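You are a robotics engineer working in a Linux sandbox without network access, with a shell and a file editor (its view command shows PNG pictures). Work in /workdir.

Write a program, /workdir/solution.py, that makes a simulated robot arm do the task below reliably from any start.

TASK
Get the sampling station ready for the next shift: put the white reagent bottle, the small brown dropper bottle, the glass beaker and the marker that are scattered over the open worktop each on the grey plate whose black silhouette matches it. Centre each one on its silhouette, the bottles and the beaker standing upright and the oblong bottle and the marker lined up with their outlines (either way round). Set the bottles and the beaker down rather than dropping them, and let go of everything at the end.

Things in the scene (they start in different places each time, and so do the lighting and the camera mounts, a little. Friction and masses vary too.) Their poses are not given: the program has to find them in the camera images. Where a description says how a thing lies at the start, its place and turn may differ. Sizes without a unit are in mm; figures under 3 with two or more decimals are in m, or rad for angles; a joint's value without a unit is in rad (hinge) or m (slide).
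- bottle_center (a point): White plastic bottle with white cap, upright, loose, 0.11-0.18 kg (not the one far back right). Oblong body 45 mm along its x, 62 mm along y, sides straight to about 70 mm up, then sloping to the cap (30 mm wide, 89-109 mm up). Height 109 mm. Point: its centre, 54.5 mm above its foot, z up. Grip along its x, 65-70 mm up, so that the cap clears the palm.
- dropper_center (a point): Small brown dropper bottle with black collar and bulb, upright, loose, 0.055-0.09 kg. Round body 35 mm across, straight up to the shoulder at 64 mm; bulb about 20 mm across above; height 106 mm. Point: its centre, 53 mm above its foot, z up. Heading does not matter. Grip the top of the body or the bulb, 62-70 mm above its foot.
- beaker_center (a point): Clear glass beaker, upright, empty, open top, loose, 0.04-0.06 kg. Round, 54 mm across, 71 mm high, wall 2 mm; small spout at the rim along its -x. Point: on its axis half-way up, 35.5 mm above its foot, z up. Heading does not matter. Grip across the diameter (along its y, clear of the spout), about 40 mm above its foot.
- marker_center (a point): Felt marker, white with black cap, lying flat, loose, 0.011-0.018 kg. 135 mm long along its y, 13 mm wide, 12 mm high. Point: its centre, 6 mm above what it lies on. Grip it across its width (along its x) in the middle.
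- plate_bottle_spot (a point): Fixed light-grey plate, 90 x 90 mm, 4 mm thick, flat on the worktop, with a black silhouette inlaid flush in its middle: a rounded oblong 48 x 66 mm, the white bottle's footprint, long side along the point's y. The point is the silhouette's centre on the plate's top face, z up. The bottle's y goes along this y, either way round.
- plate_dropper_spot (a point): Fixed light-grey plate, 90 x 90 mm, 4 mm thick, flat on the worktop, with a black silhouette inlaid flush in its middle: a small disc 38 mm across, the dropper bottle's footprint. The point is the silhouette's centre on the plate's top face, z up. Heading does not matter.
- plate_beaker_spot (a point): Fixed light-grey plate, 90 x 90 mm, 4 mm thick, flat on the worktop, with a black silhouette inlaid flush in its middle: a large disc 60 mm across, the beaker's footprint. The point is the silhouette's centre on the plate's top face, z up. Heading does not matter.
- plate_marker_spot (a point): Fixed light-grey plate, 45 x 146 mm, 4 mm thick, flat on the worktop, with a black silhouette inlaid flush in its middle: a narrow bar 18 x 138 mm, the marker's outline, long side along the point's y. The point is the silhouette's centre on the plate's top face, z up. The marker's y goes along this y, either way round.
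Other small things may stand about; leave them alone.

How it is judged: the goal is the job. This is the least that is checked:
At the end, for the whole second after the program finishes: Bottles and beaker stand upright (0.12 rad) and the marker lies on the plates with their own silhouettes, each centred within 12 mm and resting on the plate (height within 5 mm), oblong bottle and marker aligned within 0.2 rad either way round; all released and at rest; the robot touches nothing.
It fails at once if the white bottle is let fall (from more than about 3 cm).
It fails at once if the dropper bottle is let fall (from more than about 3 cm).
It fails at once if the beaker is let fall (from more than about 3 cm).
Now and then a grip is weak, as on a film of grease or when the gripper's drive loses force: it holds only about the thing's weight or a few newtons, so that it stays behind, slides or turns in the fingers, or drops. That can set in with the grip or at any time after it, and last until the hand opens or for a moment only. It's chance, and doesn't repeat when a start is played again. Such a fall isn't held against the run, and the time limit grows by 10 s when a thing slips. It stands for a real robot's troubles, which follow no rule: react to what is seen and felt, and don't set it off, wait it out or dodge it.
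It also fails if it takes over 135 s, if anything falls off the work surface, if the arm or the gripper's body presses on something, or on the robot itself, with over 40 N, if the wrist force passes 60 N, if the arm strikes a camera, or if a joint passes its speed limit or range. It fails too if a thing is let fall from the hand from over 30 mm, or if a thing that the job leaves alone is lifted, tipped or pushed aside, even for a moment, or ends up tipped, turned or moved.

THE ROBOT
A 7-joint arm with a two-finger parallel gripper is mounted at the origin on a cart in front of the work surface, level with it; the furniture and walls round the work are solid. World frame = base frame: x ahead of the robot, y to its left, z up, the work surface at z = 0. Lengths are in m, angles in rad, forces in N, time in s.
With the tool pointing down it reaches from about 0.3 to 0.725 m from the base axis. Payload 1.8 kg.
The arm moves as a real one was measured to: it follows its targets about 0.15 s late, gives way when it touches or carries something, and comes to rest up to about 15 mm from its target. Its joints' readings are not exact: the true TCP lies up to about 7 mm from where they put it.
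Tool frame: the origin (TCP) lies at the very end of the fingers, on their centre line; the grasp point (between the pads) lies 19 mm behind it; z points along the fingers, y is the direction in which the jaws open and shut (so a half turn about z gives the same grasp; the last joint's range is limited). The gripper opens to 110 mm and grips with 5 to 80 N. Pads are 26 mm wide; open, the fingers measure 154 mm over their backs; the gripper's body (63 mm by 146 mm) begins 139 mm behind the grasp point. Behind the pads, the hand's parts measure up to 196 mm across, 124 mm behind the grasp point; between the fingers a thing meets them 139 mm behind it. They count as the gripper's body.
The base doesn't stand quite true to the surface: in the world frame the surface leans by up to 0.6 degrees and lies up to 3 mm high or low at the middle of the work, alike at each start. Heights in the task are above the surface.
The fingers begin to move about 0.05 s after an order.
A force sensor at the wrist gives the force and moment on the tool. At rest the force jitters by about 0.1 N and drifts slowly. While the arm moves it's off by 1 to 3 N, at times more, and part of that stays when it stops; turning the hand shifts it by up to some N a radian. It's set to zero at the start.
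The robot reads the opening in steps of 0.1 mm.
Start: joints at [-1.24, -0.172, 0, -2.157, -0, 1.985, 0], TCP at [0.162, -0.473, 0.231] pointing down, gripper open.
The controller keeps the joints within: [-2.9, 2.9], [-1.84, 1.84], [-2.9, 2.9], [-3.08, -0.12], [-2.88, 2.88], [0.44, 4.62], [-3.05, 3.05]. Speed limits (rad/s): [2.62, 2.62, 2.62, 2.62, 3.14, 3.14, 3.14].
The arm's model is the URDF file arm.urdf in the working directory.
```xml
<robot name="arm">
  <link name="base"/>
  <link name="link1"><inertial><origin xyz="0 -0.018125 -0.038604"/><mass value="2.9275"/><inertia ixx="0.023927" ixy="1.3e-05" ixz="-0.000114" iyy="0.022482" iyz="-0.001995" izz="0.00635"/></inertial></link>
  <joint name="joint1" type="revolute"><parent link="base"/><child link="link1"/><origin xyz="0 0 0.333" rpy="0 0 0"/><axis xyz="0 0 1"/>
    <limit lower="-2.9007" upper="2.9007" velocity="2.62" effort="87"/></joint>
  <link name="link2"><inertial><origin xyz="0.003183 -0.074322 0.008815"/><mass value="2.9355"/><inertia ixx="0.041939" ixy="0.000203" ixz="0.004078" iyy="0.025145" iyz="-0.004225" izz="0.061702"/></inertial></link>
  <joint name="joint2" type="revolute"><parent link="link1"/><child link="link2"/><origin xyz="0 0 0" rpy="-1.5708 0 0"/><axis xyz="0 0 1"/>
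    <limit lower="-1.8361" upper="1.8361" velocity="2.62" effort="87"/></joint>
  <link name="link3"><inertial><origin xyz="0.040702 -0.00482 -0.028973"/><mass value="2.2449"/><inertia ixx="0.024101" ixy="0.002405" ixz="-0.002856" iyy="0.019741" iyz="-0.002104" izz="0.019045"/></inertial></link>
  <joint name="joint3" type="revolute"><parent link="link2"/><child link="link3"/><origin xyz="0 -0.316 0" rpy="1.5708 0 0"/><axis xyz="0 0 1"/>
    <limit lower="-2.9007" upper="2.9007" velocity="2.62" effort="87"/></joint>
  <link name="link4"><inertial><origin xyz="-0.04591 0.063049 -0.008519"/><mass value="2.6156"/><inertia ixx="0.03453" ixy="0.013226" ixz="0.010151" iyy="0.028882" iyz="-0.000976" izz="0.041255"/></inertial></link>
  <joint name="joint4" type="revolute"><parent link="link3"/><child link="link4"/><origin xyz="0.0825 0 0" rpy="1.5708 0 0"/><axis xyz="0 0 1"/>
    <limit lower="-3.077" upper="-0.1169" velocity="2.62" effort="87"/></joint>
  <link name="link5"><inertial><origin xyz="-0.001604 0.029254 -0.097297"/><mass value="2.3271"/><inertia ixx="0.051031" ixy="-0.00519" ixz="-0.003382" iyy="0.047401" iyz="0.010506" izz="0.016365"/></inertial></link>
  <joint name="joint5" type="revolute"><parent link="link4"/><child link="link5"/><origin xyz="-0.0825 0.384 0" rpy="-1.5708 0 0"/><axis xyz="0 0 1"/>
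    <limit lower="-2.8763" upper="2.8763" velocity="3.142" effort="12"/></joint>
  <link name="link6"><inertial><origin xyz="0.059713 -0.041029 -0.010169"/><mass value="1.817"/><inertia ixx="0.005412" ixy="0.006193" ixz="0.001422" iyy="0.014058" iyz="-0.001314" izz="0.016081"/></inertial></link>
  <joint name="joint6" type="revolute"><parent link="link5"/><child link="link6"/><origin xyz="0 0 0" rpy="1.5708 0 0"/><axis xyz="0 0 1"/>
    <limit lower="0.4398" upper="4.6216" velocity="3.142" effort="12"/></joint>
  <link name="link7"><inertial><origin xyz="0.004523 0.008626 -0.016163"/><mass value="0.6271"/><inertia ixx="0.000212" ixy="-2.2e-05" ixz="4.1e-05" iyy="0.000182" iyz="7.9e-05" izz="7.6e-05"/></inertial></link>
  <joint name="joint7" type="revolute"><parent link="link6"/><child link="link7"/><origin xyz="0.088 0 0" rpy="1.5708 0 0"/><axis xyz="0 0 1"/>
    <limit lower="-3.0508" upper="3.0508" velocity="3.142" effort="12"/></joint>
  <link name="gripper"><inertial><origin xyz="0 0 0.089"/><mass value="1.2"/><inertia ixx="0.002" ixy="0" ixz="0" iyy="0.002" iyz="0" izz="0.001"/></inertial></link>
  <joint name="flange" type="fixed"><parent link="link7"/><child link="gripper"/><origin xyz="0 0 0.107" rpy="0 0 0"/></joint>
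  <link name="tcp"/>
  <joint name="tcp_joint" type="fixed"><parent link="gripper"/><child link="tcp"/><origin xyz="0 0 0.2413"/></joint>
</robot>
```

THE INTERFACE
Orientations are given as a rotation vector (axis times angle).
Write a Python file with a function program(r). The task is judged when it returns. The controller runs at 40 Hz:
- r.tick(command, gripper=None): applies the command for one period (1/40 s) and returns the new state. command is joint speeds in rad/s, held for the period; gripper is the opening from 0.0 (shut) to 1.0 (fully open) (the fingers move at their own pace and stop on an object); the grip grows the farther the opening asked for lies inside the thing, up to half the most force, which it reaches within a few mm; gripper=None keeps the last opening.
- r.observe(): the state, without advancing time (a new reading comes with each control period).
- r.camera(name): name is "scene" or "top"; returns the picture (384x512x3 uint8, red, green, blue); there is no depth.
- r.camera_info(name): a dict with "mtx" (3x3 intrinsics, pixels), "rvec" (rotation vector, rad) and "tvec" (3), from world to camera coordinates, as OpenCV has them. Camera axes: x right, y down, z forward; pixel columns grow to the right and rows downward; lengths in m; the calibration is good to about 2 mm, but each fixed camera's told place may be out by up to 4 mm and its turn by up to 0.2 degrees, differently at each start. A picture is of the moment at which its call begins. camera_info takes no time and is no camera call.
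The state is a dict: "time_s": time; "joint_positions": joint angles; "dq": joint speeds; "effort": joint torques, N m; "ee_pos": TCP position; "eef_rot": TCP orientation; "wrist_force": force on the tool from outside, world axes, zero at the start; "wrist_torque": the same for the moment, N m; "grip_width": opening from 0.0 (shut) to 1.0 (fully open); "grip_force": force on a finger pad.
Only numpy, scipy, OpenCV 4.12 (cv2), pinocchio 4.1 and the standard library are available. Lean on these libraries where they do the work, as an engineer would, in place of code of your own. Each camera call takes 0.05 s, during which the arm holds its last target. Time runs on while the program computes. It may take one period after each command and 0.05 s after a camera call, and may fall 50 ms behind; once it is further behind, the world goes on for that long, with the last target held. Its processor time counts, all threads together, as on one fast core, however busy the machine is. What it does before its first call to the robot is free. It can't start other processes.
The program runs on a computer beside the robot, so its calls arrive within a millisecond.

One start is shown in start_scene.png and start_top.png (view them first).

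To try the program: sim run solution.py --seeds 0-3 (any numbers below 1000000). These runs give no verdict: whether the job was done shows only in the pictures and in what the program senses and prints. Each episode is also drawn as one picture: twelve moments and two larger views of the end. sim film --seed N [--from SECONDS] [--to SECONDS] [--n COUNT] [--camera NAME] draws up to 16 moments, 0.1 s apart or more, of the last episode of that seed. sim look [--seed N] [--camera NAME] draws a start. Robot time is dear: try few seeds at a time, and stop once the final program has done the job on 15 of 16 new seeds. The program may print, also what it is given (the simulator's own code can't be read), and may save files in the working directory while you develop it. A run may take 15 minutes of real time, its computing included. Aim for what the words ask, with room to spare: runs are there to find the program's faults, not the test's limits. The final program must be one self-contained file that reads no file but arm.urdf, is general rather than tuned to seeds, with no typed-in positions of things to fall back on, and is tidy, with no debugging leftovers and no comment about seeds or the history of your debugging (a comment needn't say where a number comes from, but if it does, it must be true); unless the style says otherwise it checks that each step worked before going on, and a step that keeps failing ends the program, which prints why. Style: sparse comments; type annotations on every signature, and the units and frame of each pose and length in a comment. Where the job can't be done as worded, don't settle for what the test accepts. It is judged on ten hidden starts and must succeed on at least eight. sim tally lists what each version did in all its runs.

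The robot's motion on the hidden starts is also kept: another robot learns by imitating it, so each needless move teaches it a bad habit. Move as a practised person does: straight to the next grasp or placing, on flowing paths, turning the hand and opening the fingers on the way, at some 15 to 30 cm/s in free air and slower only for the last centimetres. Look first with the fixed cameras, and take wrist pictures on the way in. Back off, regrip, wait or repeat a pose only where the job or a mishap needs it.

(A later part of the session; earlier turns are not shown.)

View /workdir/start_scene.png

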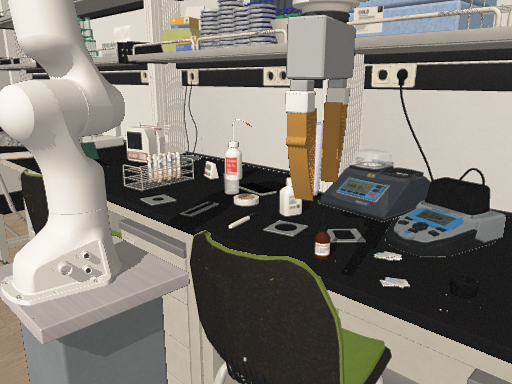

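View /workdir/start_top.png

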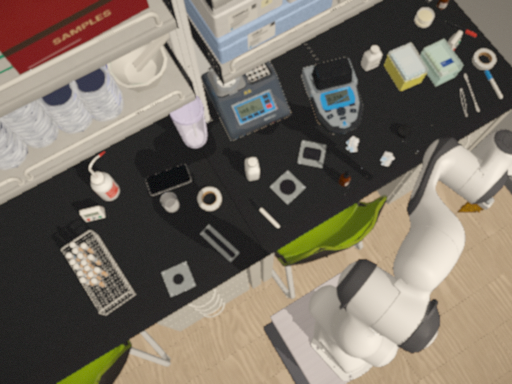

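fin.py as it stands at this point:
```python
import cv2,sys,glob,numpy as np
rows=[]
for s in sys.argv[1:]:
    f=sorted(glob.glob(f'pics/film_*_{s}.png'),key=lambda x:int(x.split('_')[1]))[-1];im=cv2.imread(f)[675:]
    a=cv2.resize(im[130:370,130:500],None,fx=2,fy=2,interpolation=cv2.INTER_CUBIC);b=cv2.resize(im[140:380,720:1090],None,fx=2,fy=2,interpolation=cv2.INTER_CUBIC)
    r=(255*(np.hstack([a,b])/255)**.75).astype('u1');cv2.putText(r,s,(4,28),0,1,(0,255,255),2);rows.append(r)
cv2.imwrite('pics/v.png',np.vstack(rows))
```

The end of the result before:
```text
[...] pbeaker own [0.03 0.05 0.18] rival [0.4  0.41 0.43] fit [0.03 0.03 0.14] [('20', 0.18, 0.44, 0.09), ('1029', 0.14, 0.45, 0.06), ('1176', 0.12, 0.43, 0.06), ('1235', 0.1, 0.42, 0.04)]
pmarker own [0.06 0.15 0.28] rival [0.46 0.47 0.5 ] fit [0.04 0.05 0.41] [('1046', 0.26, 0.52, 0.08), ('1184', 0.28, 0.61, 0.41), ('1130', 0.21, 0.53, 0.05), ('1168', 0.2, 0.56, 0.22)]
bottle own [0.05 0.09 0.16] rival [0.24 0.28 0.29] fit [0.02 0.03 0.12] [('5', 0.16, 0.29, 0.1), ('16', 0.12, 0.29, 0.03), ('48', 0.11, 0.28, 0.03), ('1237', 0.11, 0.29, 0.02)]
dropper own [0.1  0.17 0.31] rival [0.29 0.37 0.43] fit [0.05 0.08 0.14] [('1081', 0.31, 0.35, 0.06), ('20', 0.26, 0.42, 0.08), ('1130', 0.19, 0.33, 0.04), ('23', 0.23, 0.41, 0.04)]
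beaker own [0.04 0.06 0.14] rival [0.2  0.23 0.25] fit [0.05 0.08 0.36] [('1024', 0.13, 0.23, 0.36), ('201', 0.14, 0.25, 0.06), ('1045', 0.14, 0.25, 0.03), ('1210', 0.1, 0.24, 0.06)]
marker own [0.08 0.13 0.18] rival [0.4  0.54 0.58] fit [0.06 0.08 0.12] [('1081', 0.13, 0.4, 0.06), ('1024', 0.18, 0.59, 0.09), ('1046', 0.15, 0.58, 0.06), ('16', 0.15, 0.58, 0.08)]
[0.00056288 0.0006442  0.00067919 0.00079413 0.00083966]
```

```bash
cd /workdir && sim run solution.py --seeds 201 | grep -v drawn; sim run solution.py --seeds 300-302 | grep -v drawn && python fin.py 201 300 301 302
```

View /workdir/pics/v.png

```text
seed 201: ran (30.0 s, 0.57 s of it while the program computed)
  peaks (forces smoothed over 0.04 s; joint_speed as a share of its limit): {'wrist_N': 8.82, 'joint_speed': 0.64}
  printed:
    dropper: in place, 2 mm off centre
    bottle: in place, 1 mm off centre
    beaker: in place, 3 mm off centre
    marker: in place, 1 mm off centre
    All four things are on their plates.
1 run
seed 300: ran (27.44 s, 0.57 s of it while the program computed)
  peaks (forces smoothed over 0.04 s; joint_speed as a share of its limit): {'wrist_N': 9.26, 'joint_speed': 0.39}
  printed:
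    marker: in place, 2 mm off centre
    bottle: in place, 2 mm off centre
    dropper: in place, 1 mm off centre
    beaker: in place, 4 mm off centre
    All four things are on their plates.
seed 301: ran (31.04 s, 0.62 s of it while the program computed)
  peaks (forces smoothed over 0.04 s; joint_speed as a share of its limit): {'wrist_N': 7.51, 'joint_speed': 0.58}
  printed:
    dropper: in place, 3 mm off centre
    beaker: the grip gave way; gripping it anew
    beaker: in place, 4 mm off centre
    marker: in place, 1 mm off centre
    bottle: in place, 5 mm off centre
    All four things are on their plates.
seed 302: ran (32.03 s, 0.56 s of it while the program computed)
  peaks (forces smoothed over 0.04 s; joint_speed as a share of its limit): {'wrist_N': 8.58, 'joint_speed': 0.46}
  printed:
    bottle: in place, 1 mm off centre
    marker: in place, 1 mm off centre
    dropper: in place, 1 mm off centre
    beaker: in place, 5 mm off centre
    All four things are on their plates.
3 run
```

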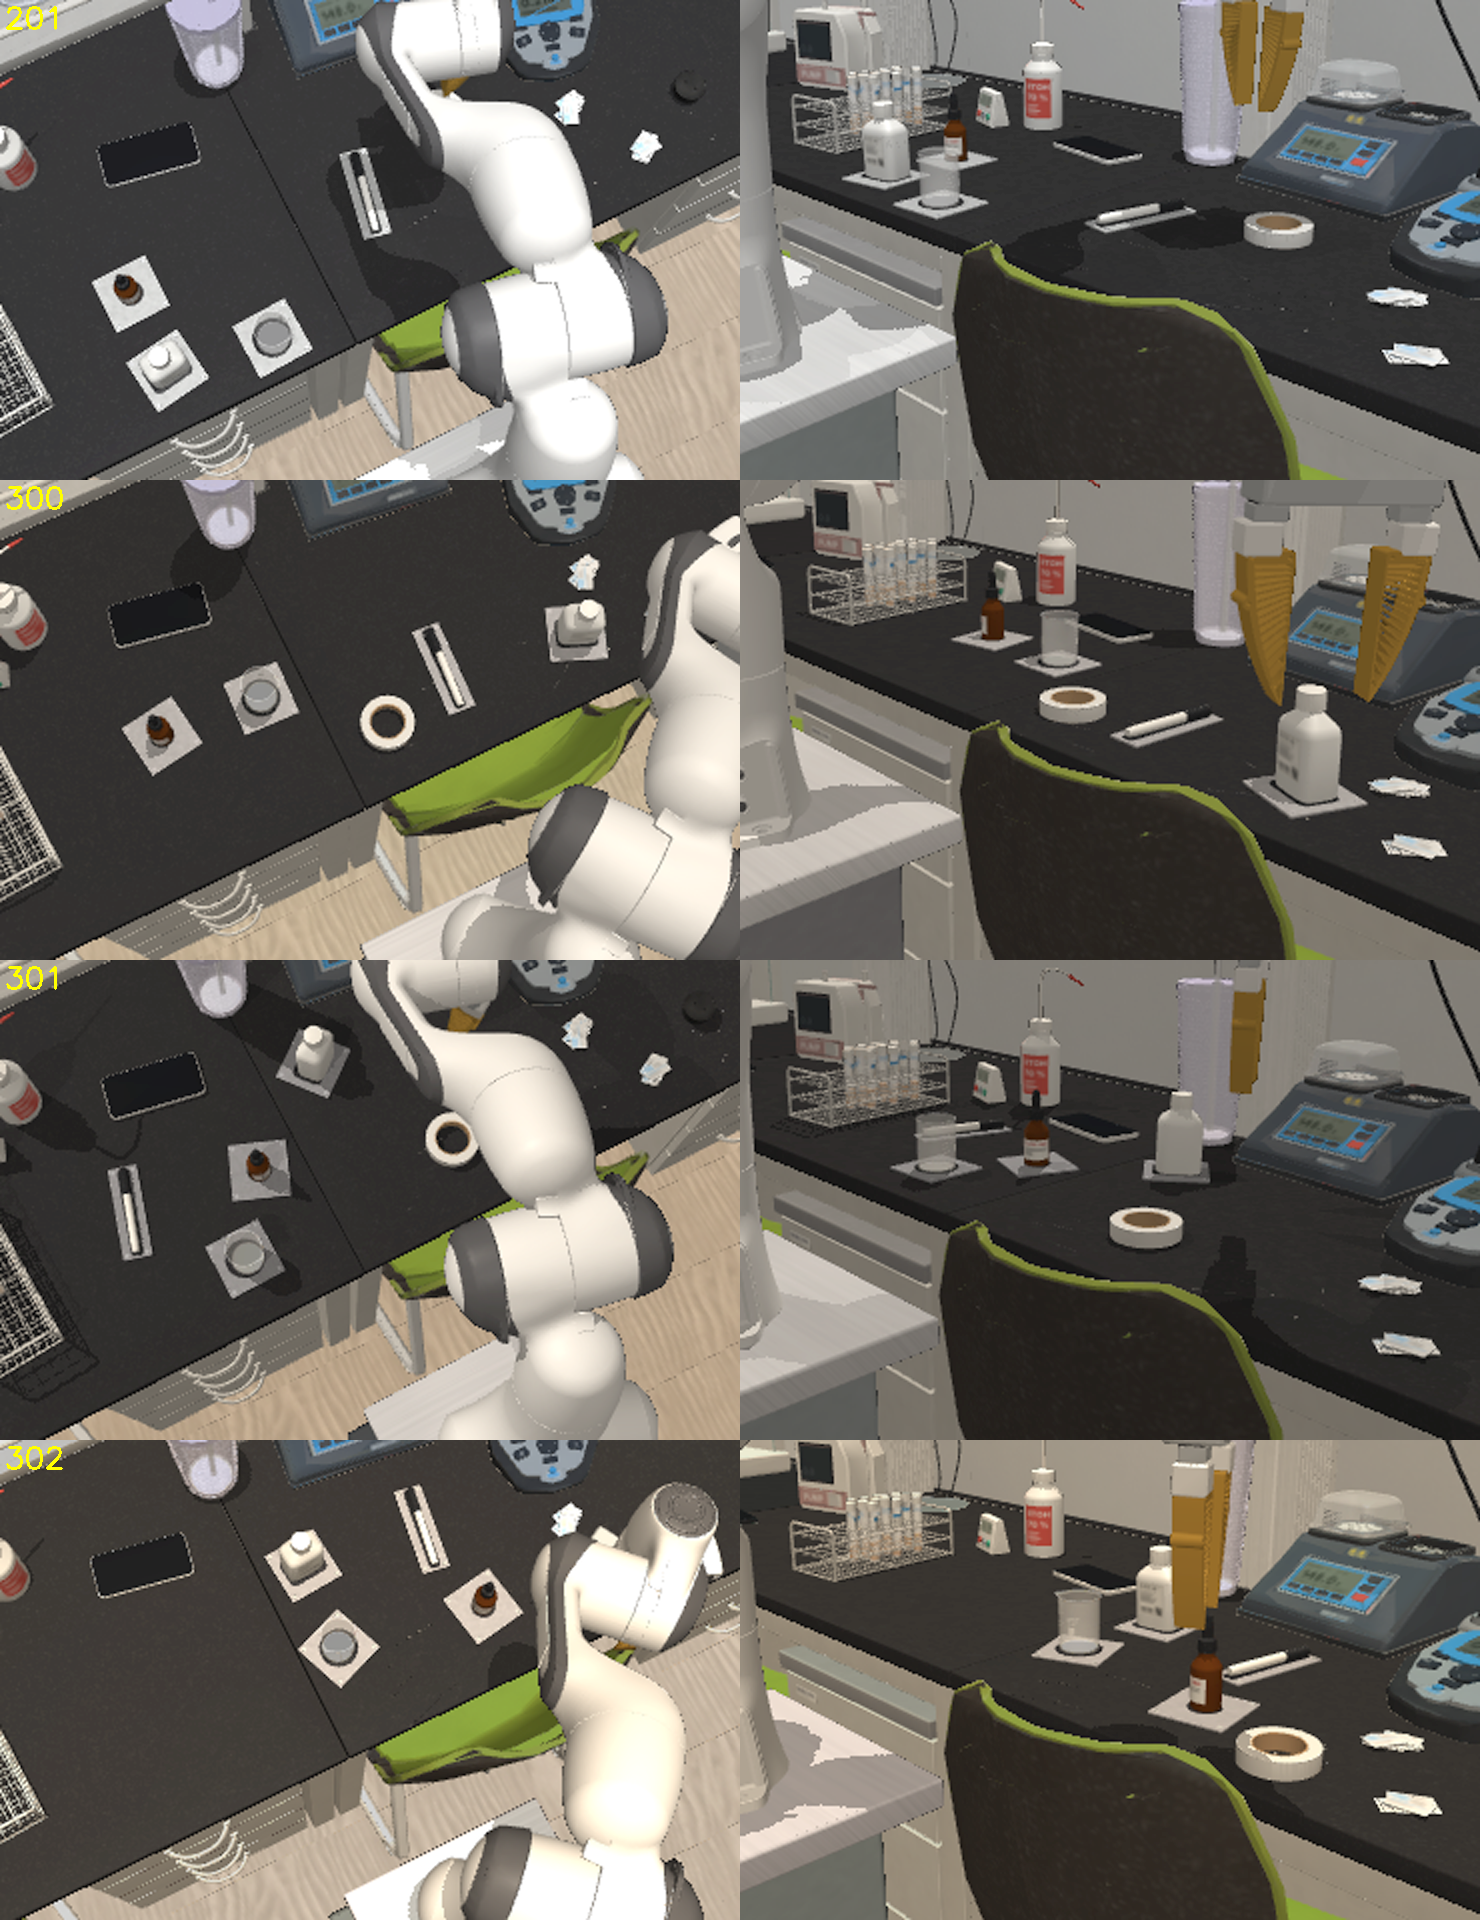

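```bash
cd /workdir && sim run solution.py --seeds 303-306 | grep -v drawn && python fin.py 303 304 305 306
```

View /workdir/pics/v.png

```text
seed 303: ran (28.73 s, 0.56 s of it while the program computed)
  peaks (forces smoothed over 0.04 s; joint_speed as a share of its limit): {'wrist_N': 11.69, 'joint_speed': 0.39}
  printed:
    marker: in place, 2 mm off centre
    bottle: in place, 2 mm off centre
    dropper: in place, 4 mm off centre
    beaker: in place, 3 mm off centre
    All four things are on their plates.
seed 304: ran (31.33 s, 0.63 s of it while the program computed)
  peaks (forces smoothed over 0.04 s; joint_speed as a share of its limit): {'wrist_N': 9.69, 'joint_speed': 0.57}
  printed:
    dropper: in place, 3 mm off centre
    bottle: in doubt, 5 mm off centre
    bottle: in place, 5 mm off centre
    marker: in place, 2 mm off centre
    beaker: in place, 2 mm off centre
    All four things are on their plates.
seed 305: ran (29.76 s, 0.53 s of it while the program computed)
  peaks (forces smoothed over 0.04 s; joint_speed as a share of its limit): {'wrist_N': 10.02, 'joint_speed': 0.54}
  printed:
    beaker: in place, 2 mm off centre
    marker: in place, 4 mm off centre
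    bottle: in place, 3 mm off centre
    dropper: in place, 2 mm off centre
    All four things are on their plates.
seed 306: ran (28.12 s, 0.67 s of it while the program computed)
  peaks (forces smoothed over 0.04 s; joint_speed as a share of its limit): {'wrist_N': 8.3, 'joint_speed': 0.51}
  printed:
    marker: in place, 3 mm off centre
    beaker: in place, 3 mm off centre
    bottle: in place, 3 mm off centre
    dropper: in place, 1 mm off centre
    All four things are on their plates.
4 run
```

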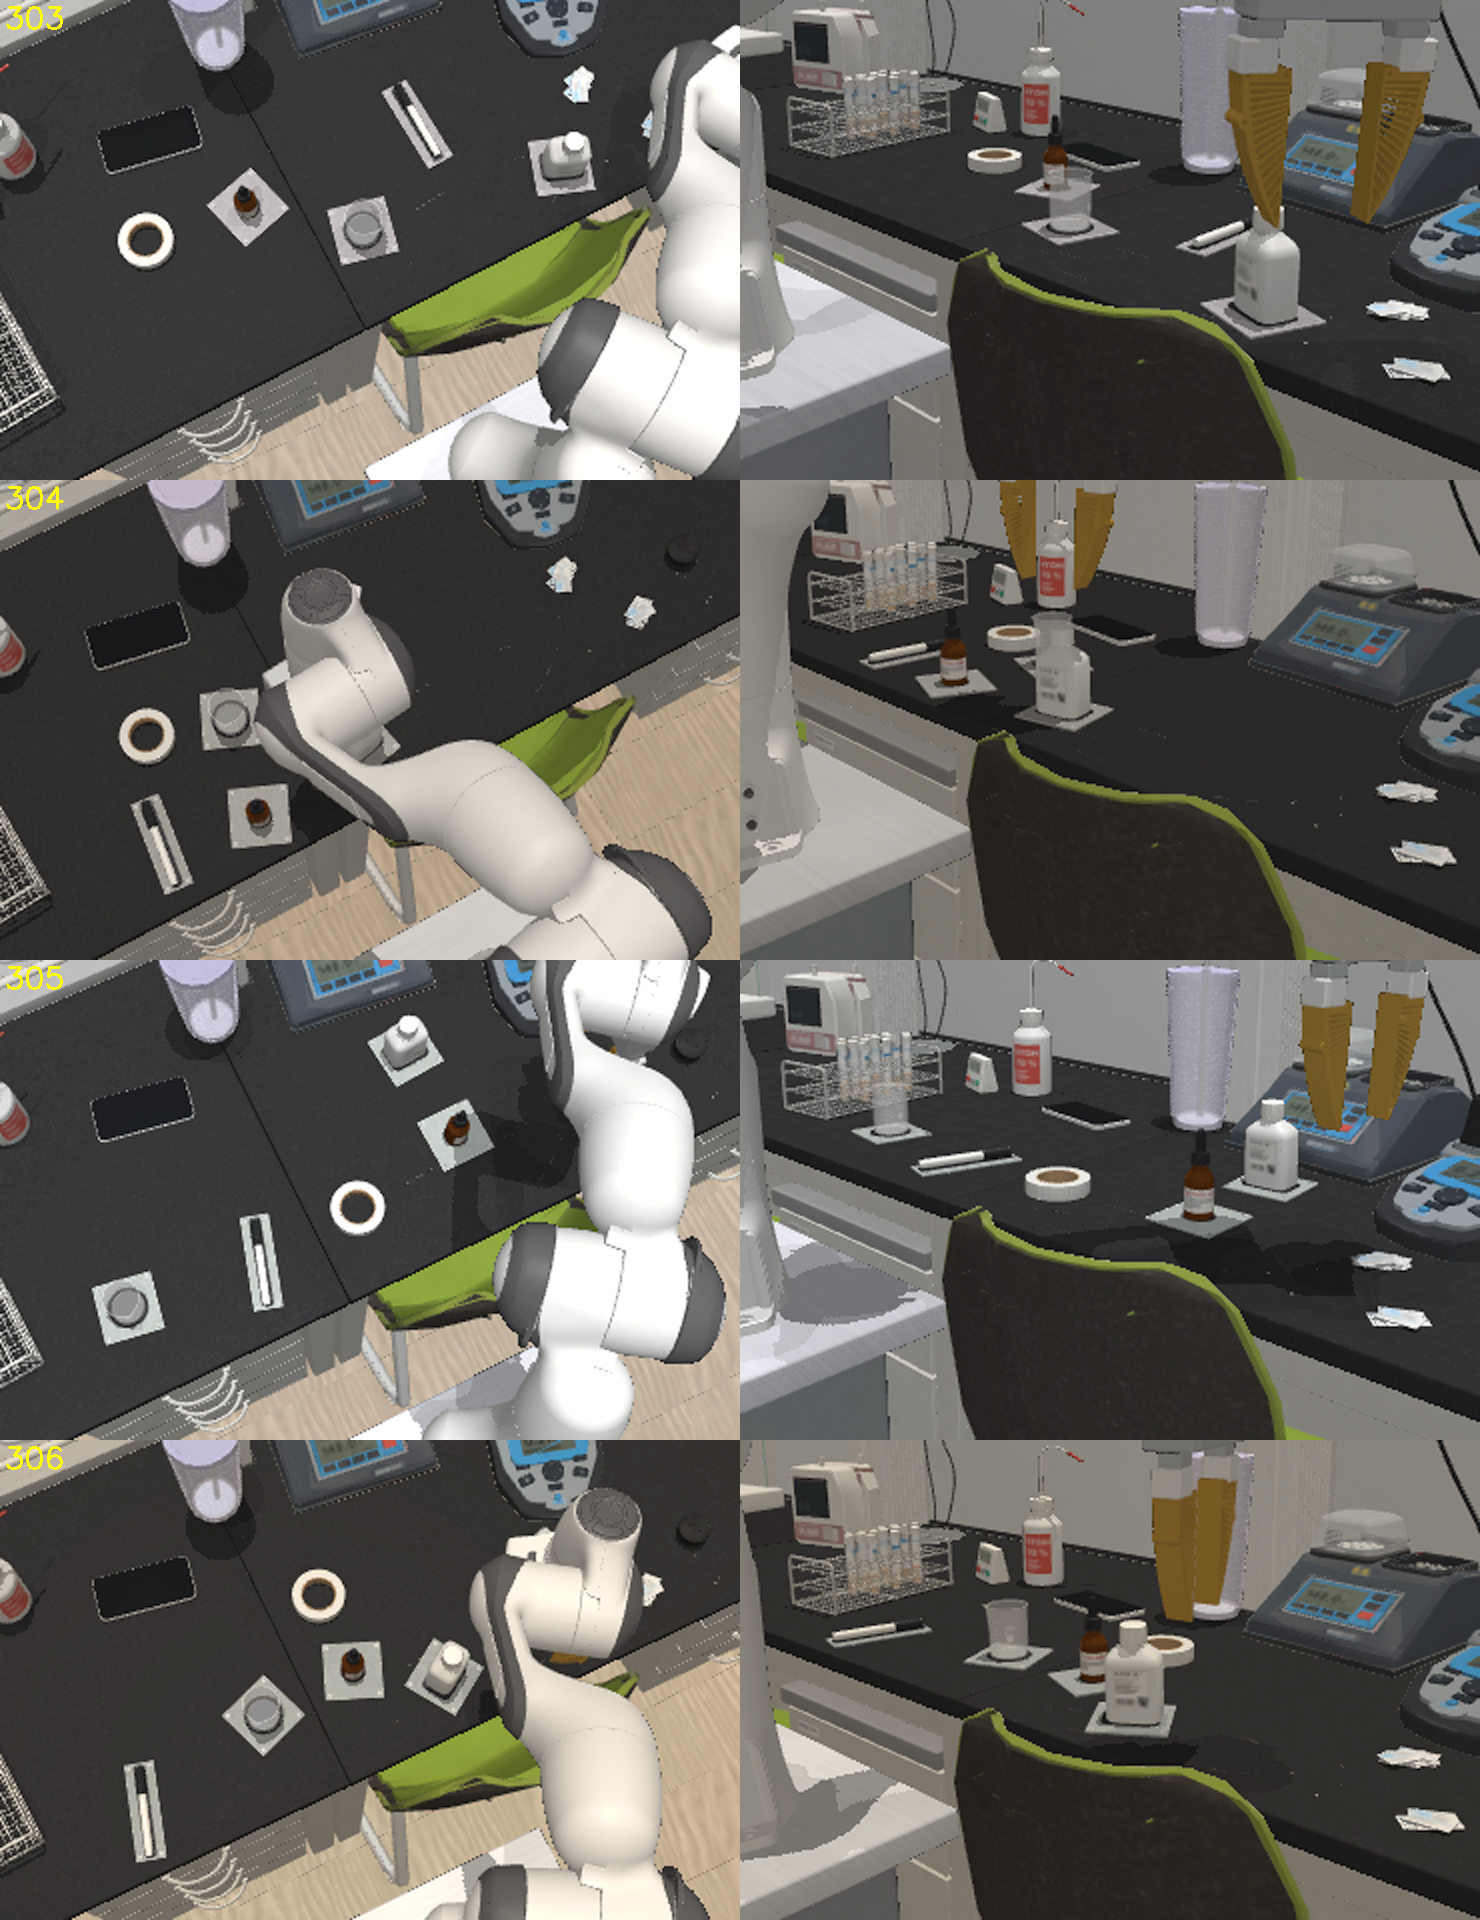

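```bash
cd /workdir && f=$(sim film --seed 304 --from 16 --to 26 --n 4 --camera top | grep -o '/workdir.*png'); cp $f pics/w.png; sim run solution.py --seeds 307-310 | grep -v drawn && python fin.py 307 308 309 310
```

View /workdir/pics/w.png

View /workdir/pics/v.png

```text
seed 307: ran (35.43 s, 0.68 s of it while the program computed)
  peaks (forces smoothed over 0.04 s; joint_speed as a share of its limit): {'wrist_N': 10.47, 'joint_speed': 0.36}
  printed:
    bottle: in place, 2 mm off centre
    dropper: in place, 2 mm off centre
    marker: the grip gave way; gripping it anew
    beaker: in doubt, 8 mm off centre
    marker: in place, 3 mm off centre
    bottle: in place, 2 mm off centre
    All four things are on their plates.
seed 308: ran (26.62 s, 0.65 s of it while the program computed)
  peaks (forces smoothed over 0.04 s; joint_speed as a share of its limit): {'wrist_N': 11.3, 'joint_speed': 0.58}
  printed:
    dropper: in place, 2 mm off centre
    bottle: in place, 3 mm off centre
    beaker: in place, 2 mm off centre
    marker: in place, 1 mm off centre
    All four things are on their plates.
seed 309: ran (31.02 s, 0.59 s of it while the program computed)
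  peaks (forces smoothed over 0.04 s; joint_speed as a share of its limit): {'wrist_N': 8.51, 'joint_speed': 0.37}
  printed:
    dropper: in place, 2 mm off centre
    marker: in place, 2 mm off centre
    beaker: in place, 2 mm off centre
    bottle: in place, 2 mm off centre
    All four things are on their plates.
seed 310: ran (30.56 s, 0.83 s of it while the program computed)
  peaks (forces smoothed over 0.04 s; joint_speed as a share of its limit): {'wrist_N': 8.46, 'joint_speed': 0.61}
  printed:
    bottle: in place, 2 mm off centre
    beaker: in place, 0 mm off centre
    marker: in place, 1 mm off centre
    dropper: in place, 4 mm off centre
    All four things are on their plates.
4 run
```

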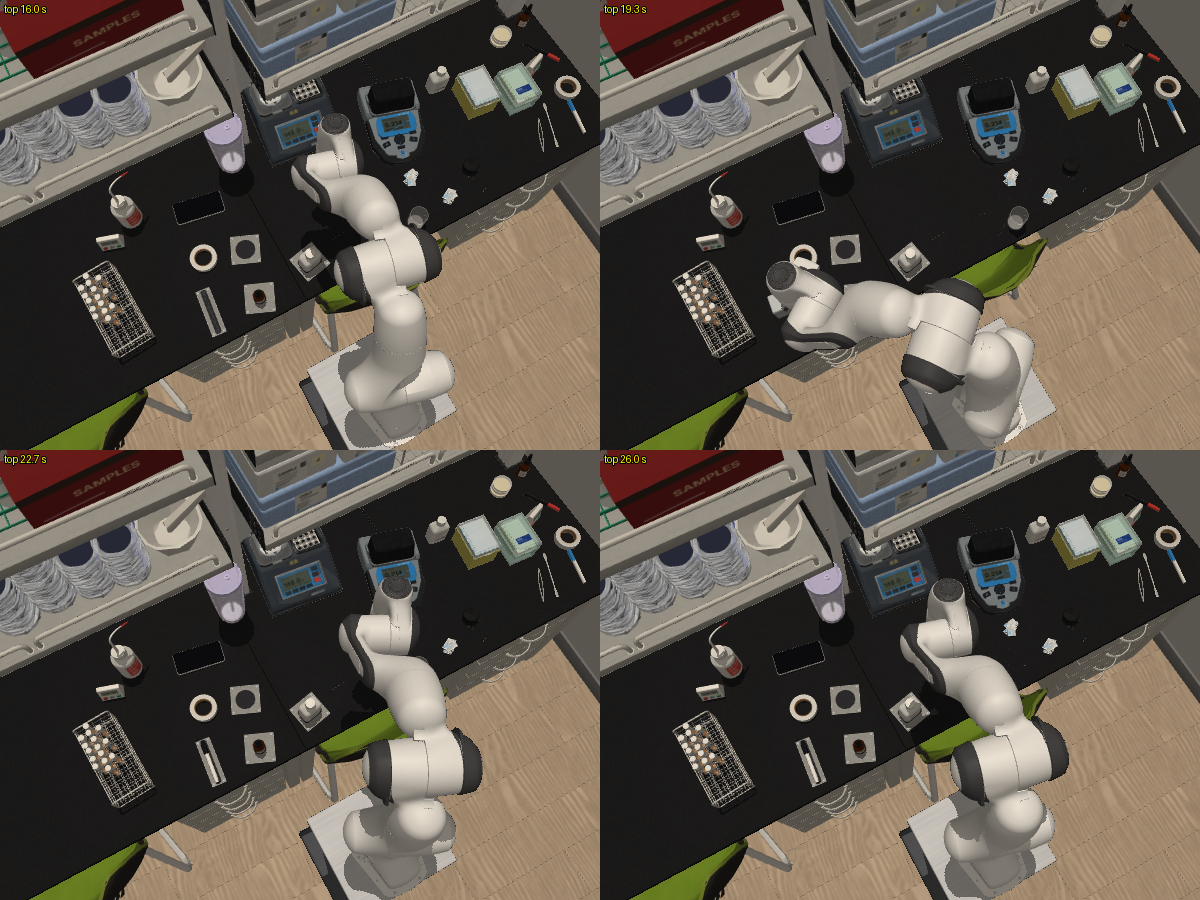

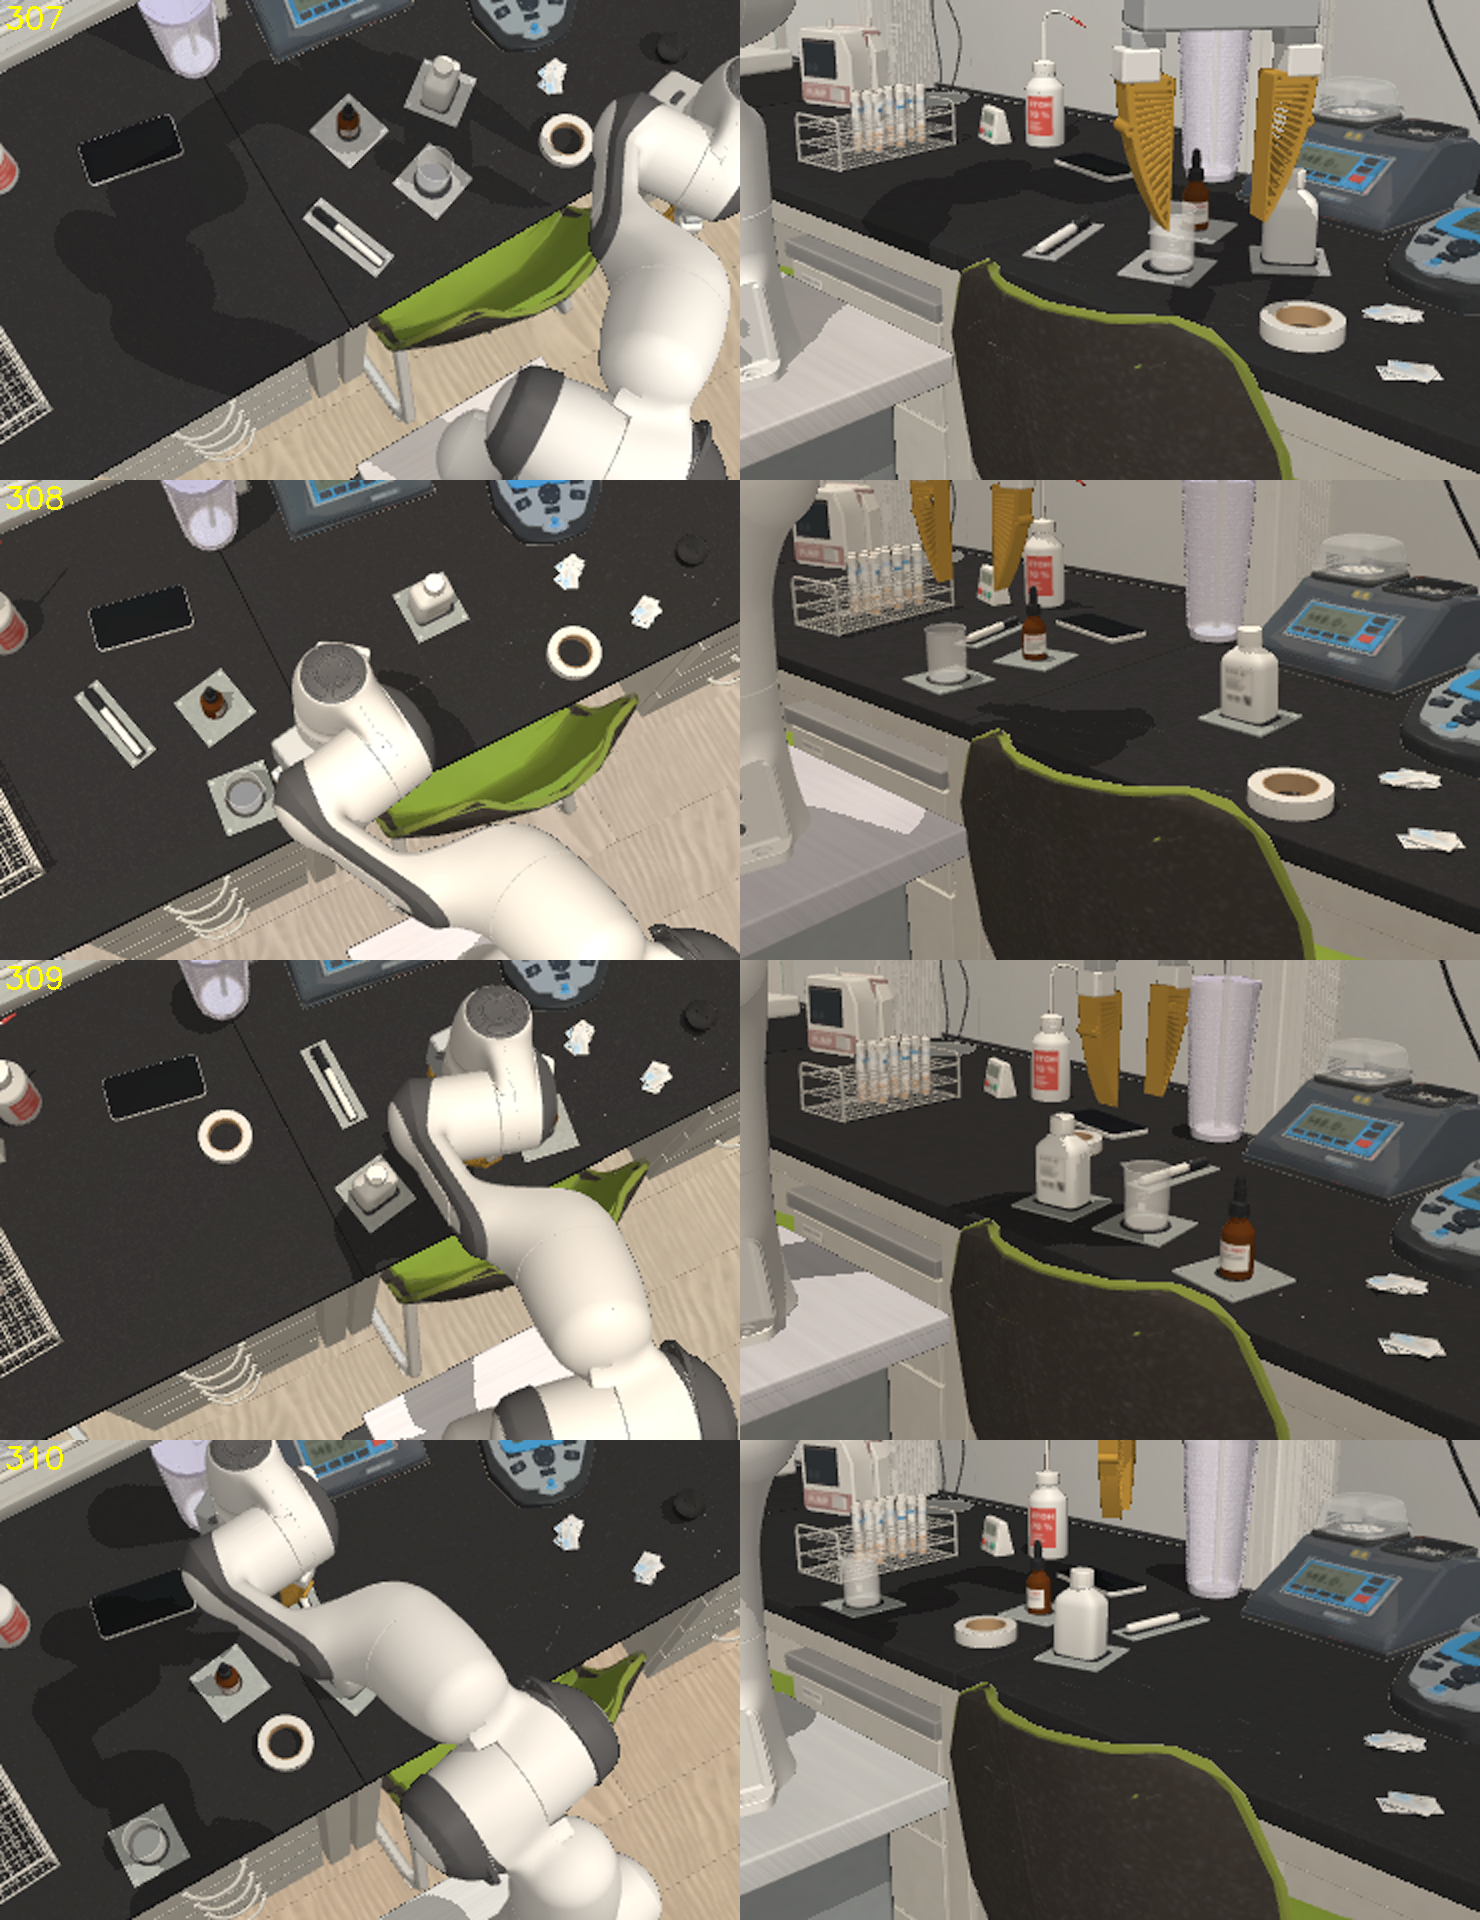

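```bash
cd /workdir && sim run solution.py --seeds 311-315 | grep -v drawn && python fin.py 311 312 313 && cp pics/v.png pics/w.png && python fin.py 314 315; sim tally | tail -12
```

View /workdir/pics/w.png

View /workdir/pics/v.png

```text
seed 311: ran (30.27 s, 0.77 s of it while the program computed)
  peaks (forces smoothed over 0.04 s; joint_speed as a share of its limit): {'wrist_N': 9.44, 'joint_speed': 0.52}
  printed:
    bottle: in place, 3 mm off centre
    beaker: in place, 7 mm off centre
    dropper: in place, 2 mm off centre
    marker: in place, 3 mm off centre
    All four things are on their plates.
seed 312: ran (28.26 s, 0.51 s of it while the program computed)
  peaks (forces smoothed over 0.04 s; joint_speed as a share of its limit): {'wrist_N': 8.73, 'joint_speed': 0.47}
  printed:
    dropper: in place, 3 mm off centre
    marker: in place, 2 mm off centre
    beaker: in place, 1 mm off centre
    bottle: in place, 2 mm off centre
    All four things are on their plates.
seed 313: ran (28.31 s, 0.56 s of it while the program computed)
  peaks (forces smoothed over 0.04 s; joint_speed as a share of its limit): {'wrist_N': 10.05, 'joint_speed': 0.51}
  printed:
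    beaker: in place, 3 mm off centre
    bottle: in place, 2 mm off centre
    dropper: in place, 1 mm off centre
    marker: in place, 3 mm off centre
    All four things are on their plates.
seed 314: ran (27.5 s, 0.5 s of it while the program computed)
  peaks (forces smoothed over 0.04 s; joint_speed as a share of its limit): {'wrist_N': 7.61, 'joint_speed': 0.56}
  printed:
    bottle: in place, 3 mm off centre
    beaker: in place, 2 mm off centre
    marker: in place, 2 mm off centre
    dropper: in place, 1 mm off centre
    All four things are on their plates.
seed 315: ran (33.63 s, 0.53 s of it while the program computed)
  peaks (forces smoothed over 0.04 s; joint_speed as a share of its limit): {'wrist_N': 7.54, 'joint_speed': 0.59}
  printed:
    bottle: in place, 7 mm off centre
    marker: the grip gave way; gripping it anew
    marker: the grip gave way; gripping it anew
    marker: in place, 1 mm off centre
    beaker: in place, 1 mm off centre
    dropper: in place, 3 mm off centre
    All four things are on their plates.
5 run
version 8, dev.py: 1 runs, on seeds 0; peak wrist force 20 N, highest fall 52 mm, largest shift of a thing to be left alone 0 mm
version 9, dev.py: 1 runs, on seeds 6; peak wrist force 11 N, highest fall 38 mm, largest shift of a thing to be left alone 0 mm
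version 10, dev.py: 1 runs, on seeds 16; peak wrist force 10 N, highest fall 32 mm, largest shift of a thing to be left alone 0 mm
version 11, dev.py: 1 runs, on seeds 0; peak wrist force 11 N, highest fall 0 mm, largest shift of a thing to be left alone 0 mm
version 12, dev.py: 1 runs, on seeds 16; peak wrist force 8 N, highest fall 4 mm, largest shift of a thing to be left alone 0 mm
version 13, dev.py: 1 runs, on seeds 14; peak wrist force 12 N, highest fall 0 mm, largest shift of a thing to be left alone 0 mm
version 14, solution.py: 12 runs, on seeds 100-111; peak wrist force 12 N, highest fall 0 mm, largest shift of a thing to be left alone 0 mm
version 15, dev.py: 2 runs, on seeds 110-111; peak wrist force 10 N, highest fall 0 mm, largest shift of a thing to be left alone 0 mm
version 16, dev.py: 3 runs, on seeds 14-15,110; peak wrist force 12 N, highest fall 0 mm, largest shift of a thing to be left alone 0 mm
version 17, dev.py: 1 runs, on seeds 110; peak wrist force 8 N, highest fall 0 mm, largest shift of a thing to be left alone 0 mm
version 18, solution.py: 4 runs, on seeds 200-203; peak wrist force 11 N, highest fall 0 mm, largest shift of a thing to be left alone 0 mm
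version 19, solution.py as it stands: 17 runs, on seeds 201,300-315; peak wrist force 12 N, highest fall 0 mm, largest shift of a thing to be left alone 0 mm
```

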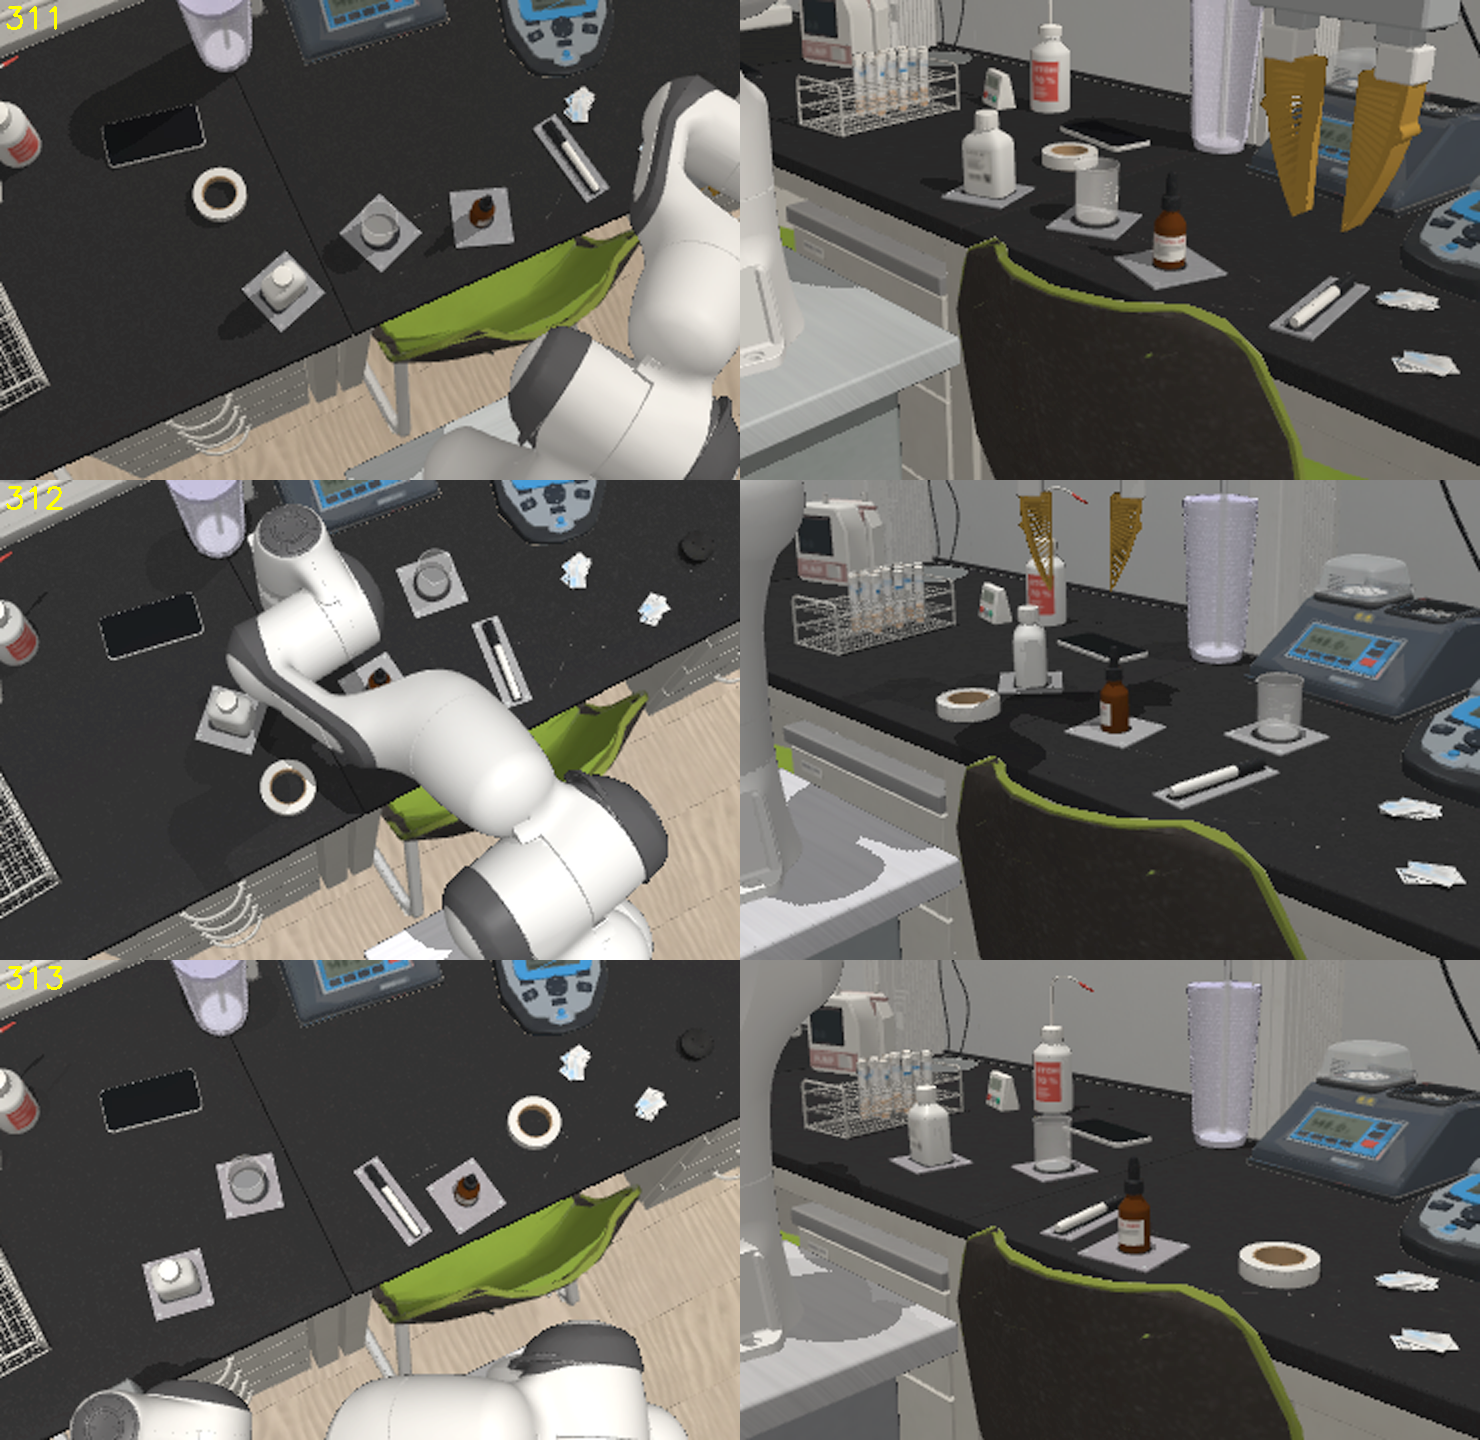

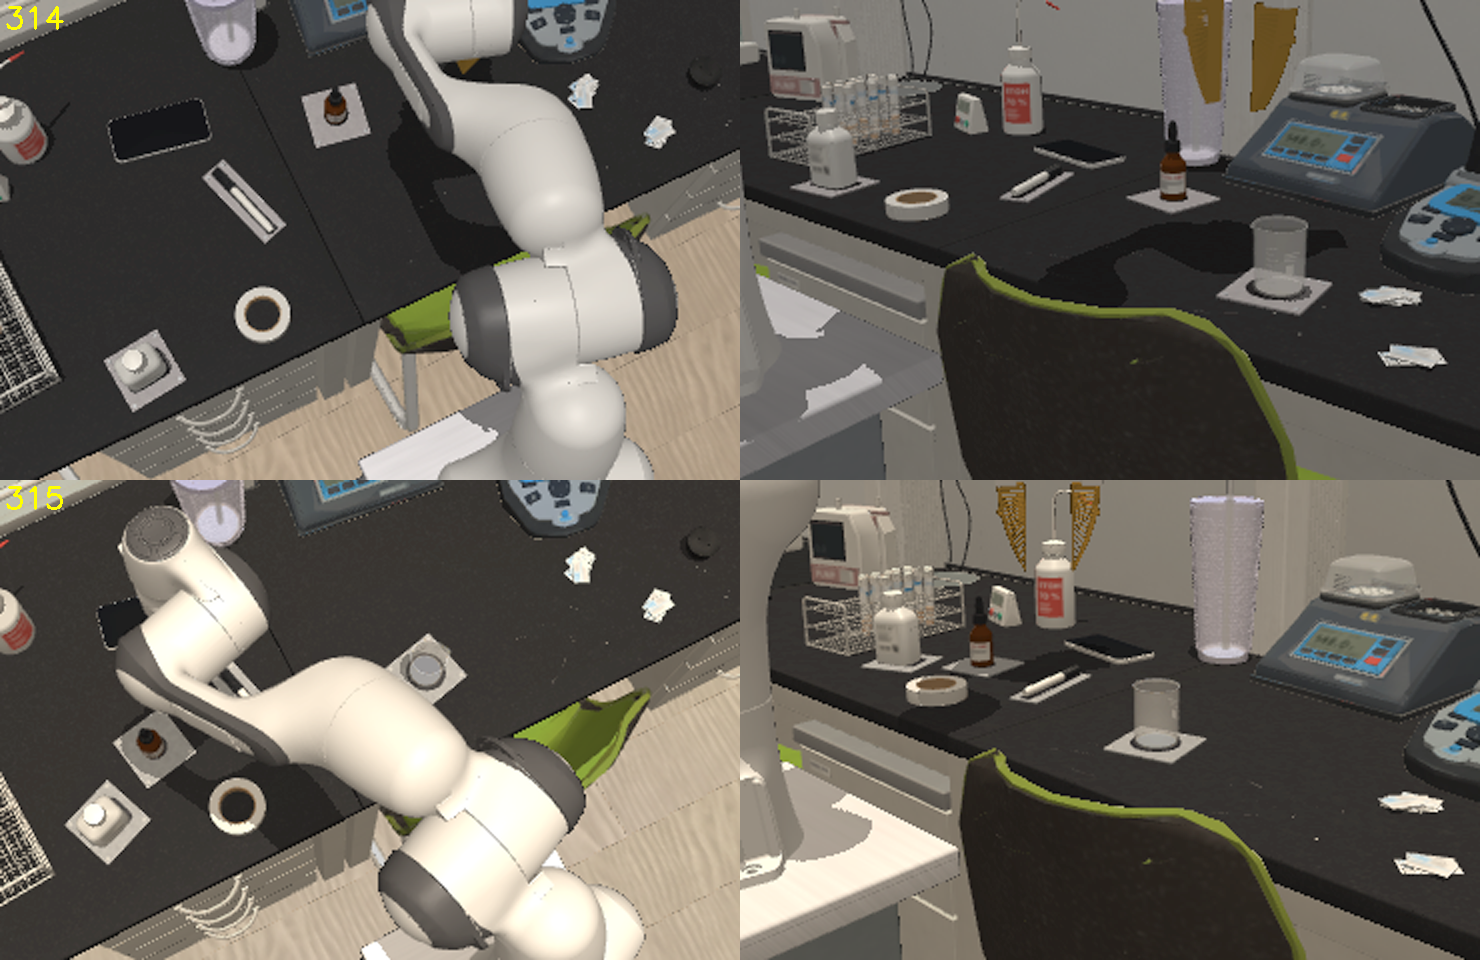

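```bash
cd /workdir && grep -n -i -E 'seed|dbg|pickle|open\(.*["'"'"']|todo' solution.py; grep -n 'print(' solution.py; python - <<'E'
import ast,re
s=open('/workdir/solution.py').read()
for n in ast.walk(ast.parse(s)):
    if isinstance(n,ast.FunctionDef):
        if n.returns is None or any(a.annotation is None and a.arg!='self' for a in n.args.args): print('untyped',n.name)
        if len(re.findall(r'\b'+n.name+r'\b',s))<2: print('unused',n.name)
E
sim tally | sed -n '4,7p;$p'
```

```text
958:                    print(f"{name}: {weak}; gripping it anew")
964:            print(f"{name}: {mishap}")
1082:                print(f"{name}: {'in place' if thing.checked else 'in doubt'}, {off_mm:.0f} mm off centre")
1135:            print(f"{name}: it has fallen over")
1160:        print("All four things are on their plates.")
1162:        print(f"Stopped: {failure}")
version 10, dev.py: 1 runs, on seeds 16; peak wrist force 10 N, highest fall 32 mm, largest shift of a thing to be left alone 0 mm
version 11, dev.py: 1 runs, on seeds 0; peak wrist force 11 N, highest fall 0 mm, largest shift of a thing to be left alone 0 mm
version 12, dev.py: 1 runs, on seeds 16; peak wrist force 8 N, highest fall 4 mm, largest shift of a thing to be left alone 0 mm
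version 13, dev.py: 1 runs, on seeds 14; peak wrist force 12 N, highest fall 0 mm, largest shift of a thing to be left alone 0 mm
version 19, solution.py as it stands: 17 runs, on seeds 201,300-315; peak wrist force 12 N, highest fall 0 mm, largest shift of a thing to be left alone 0 mm
```

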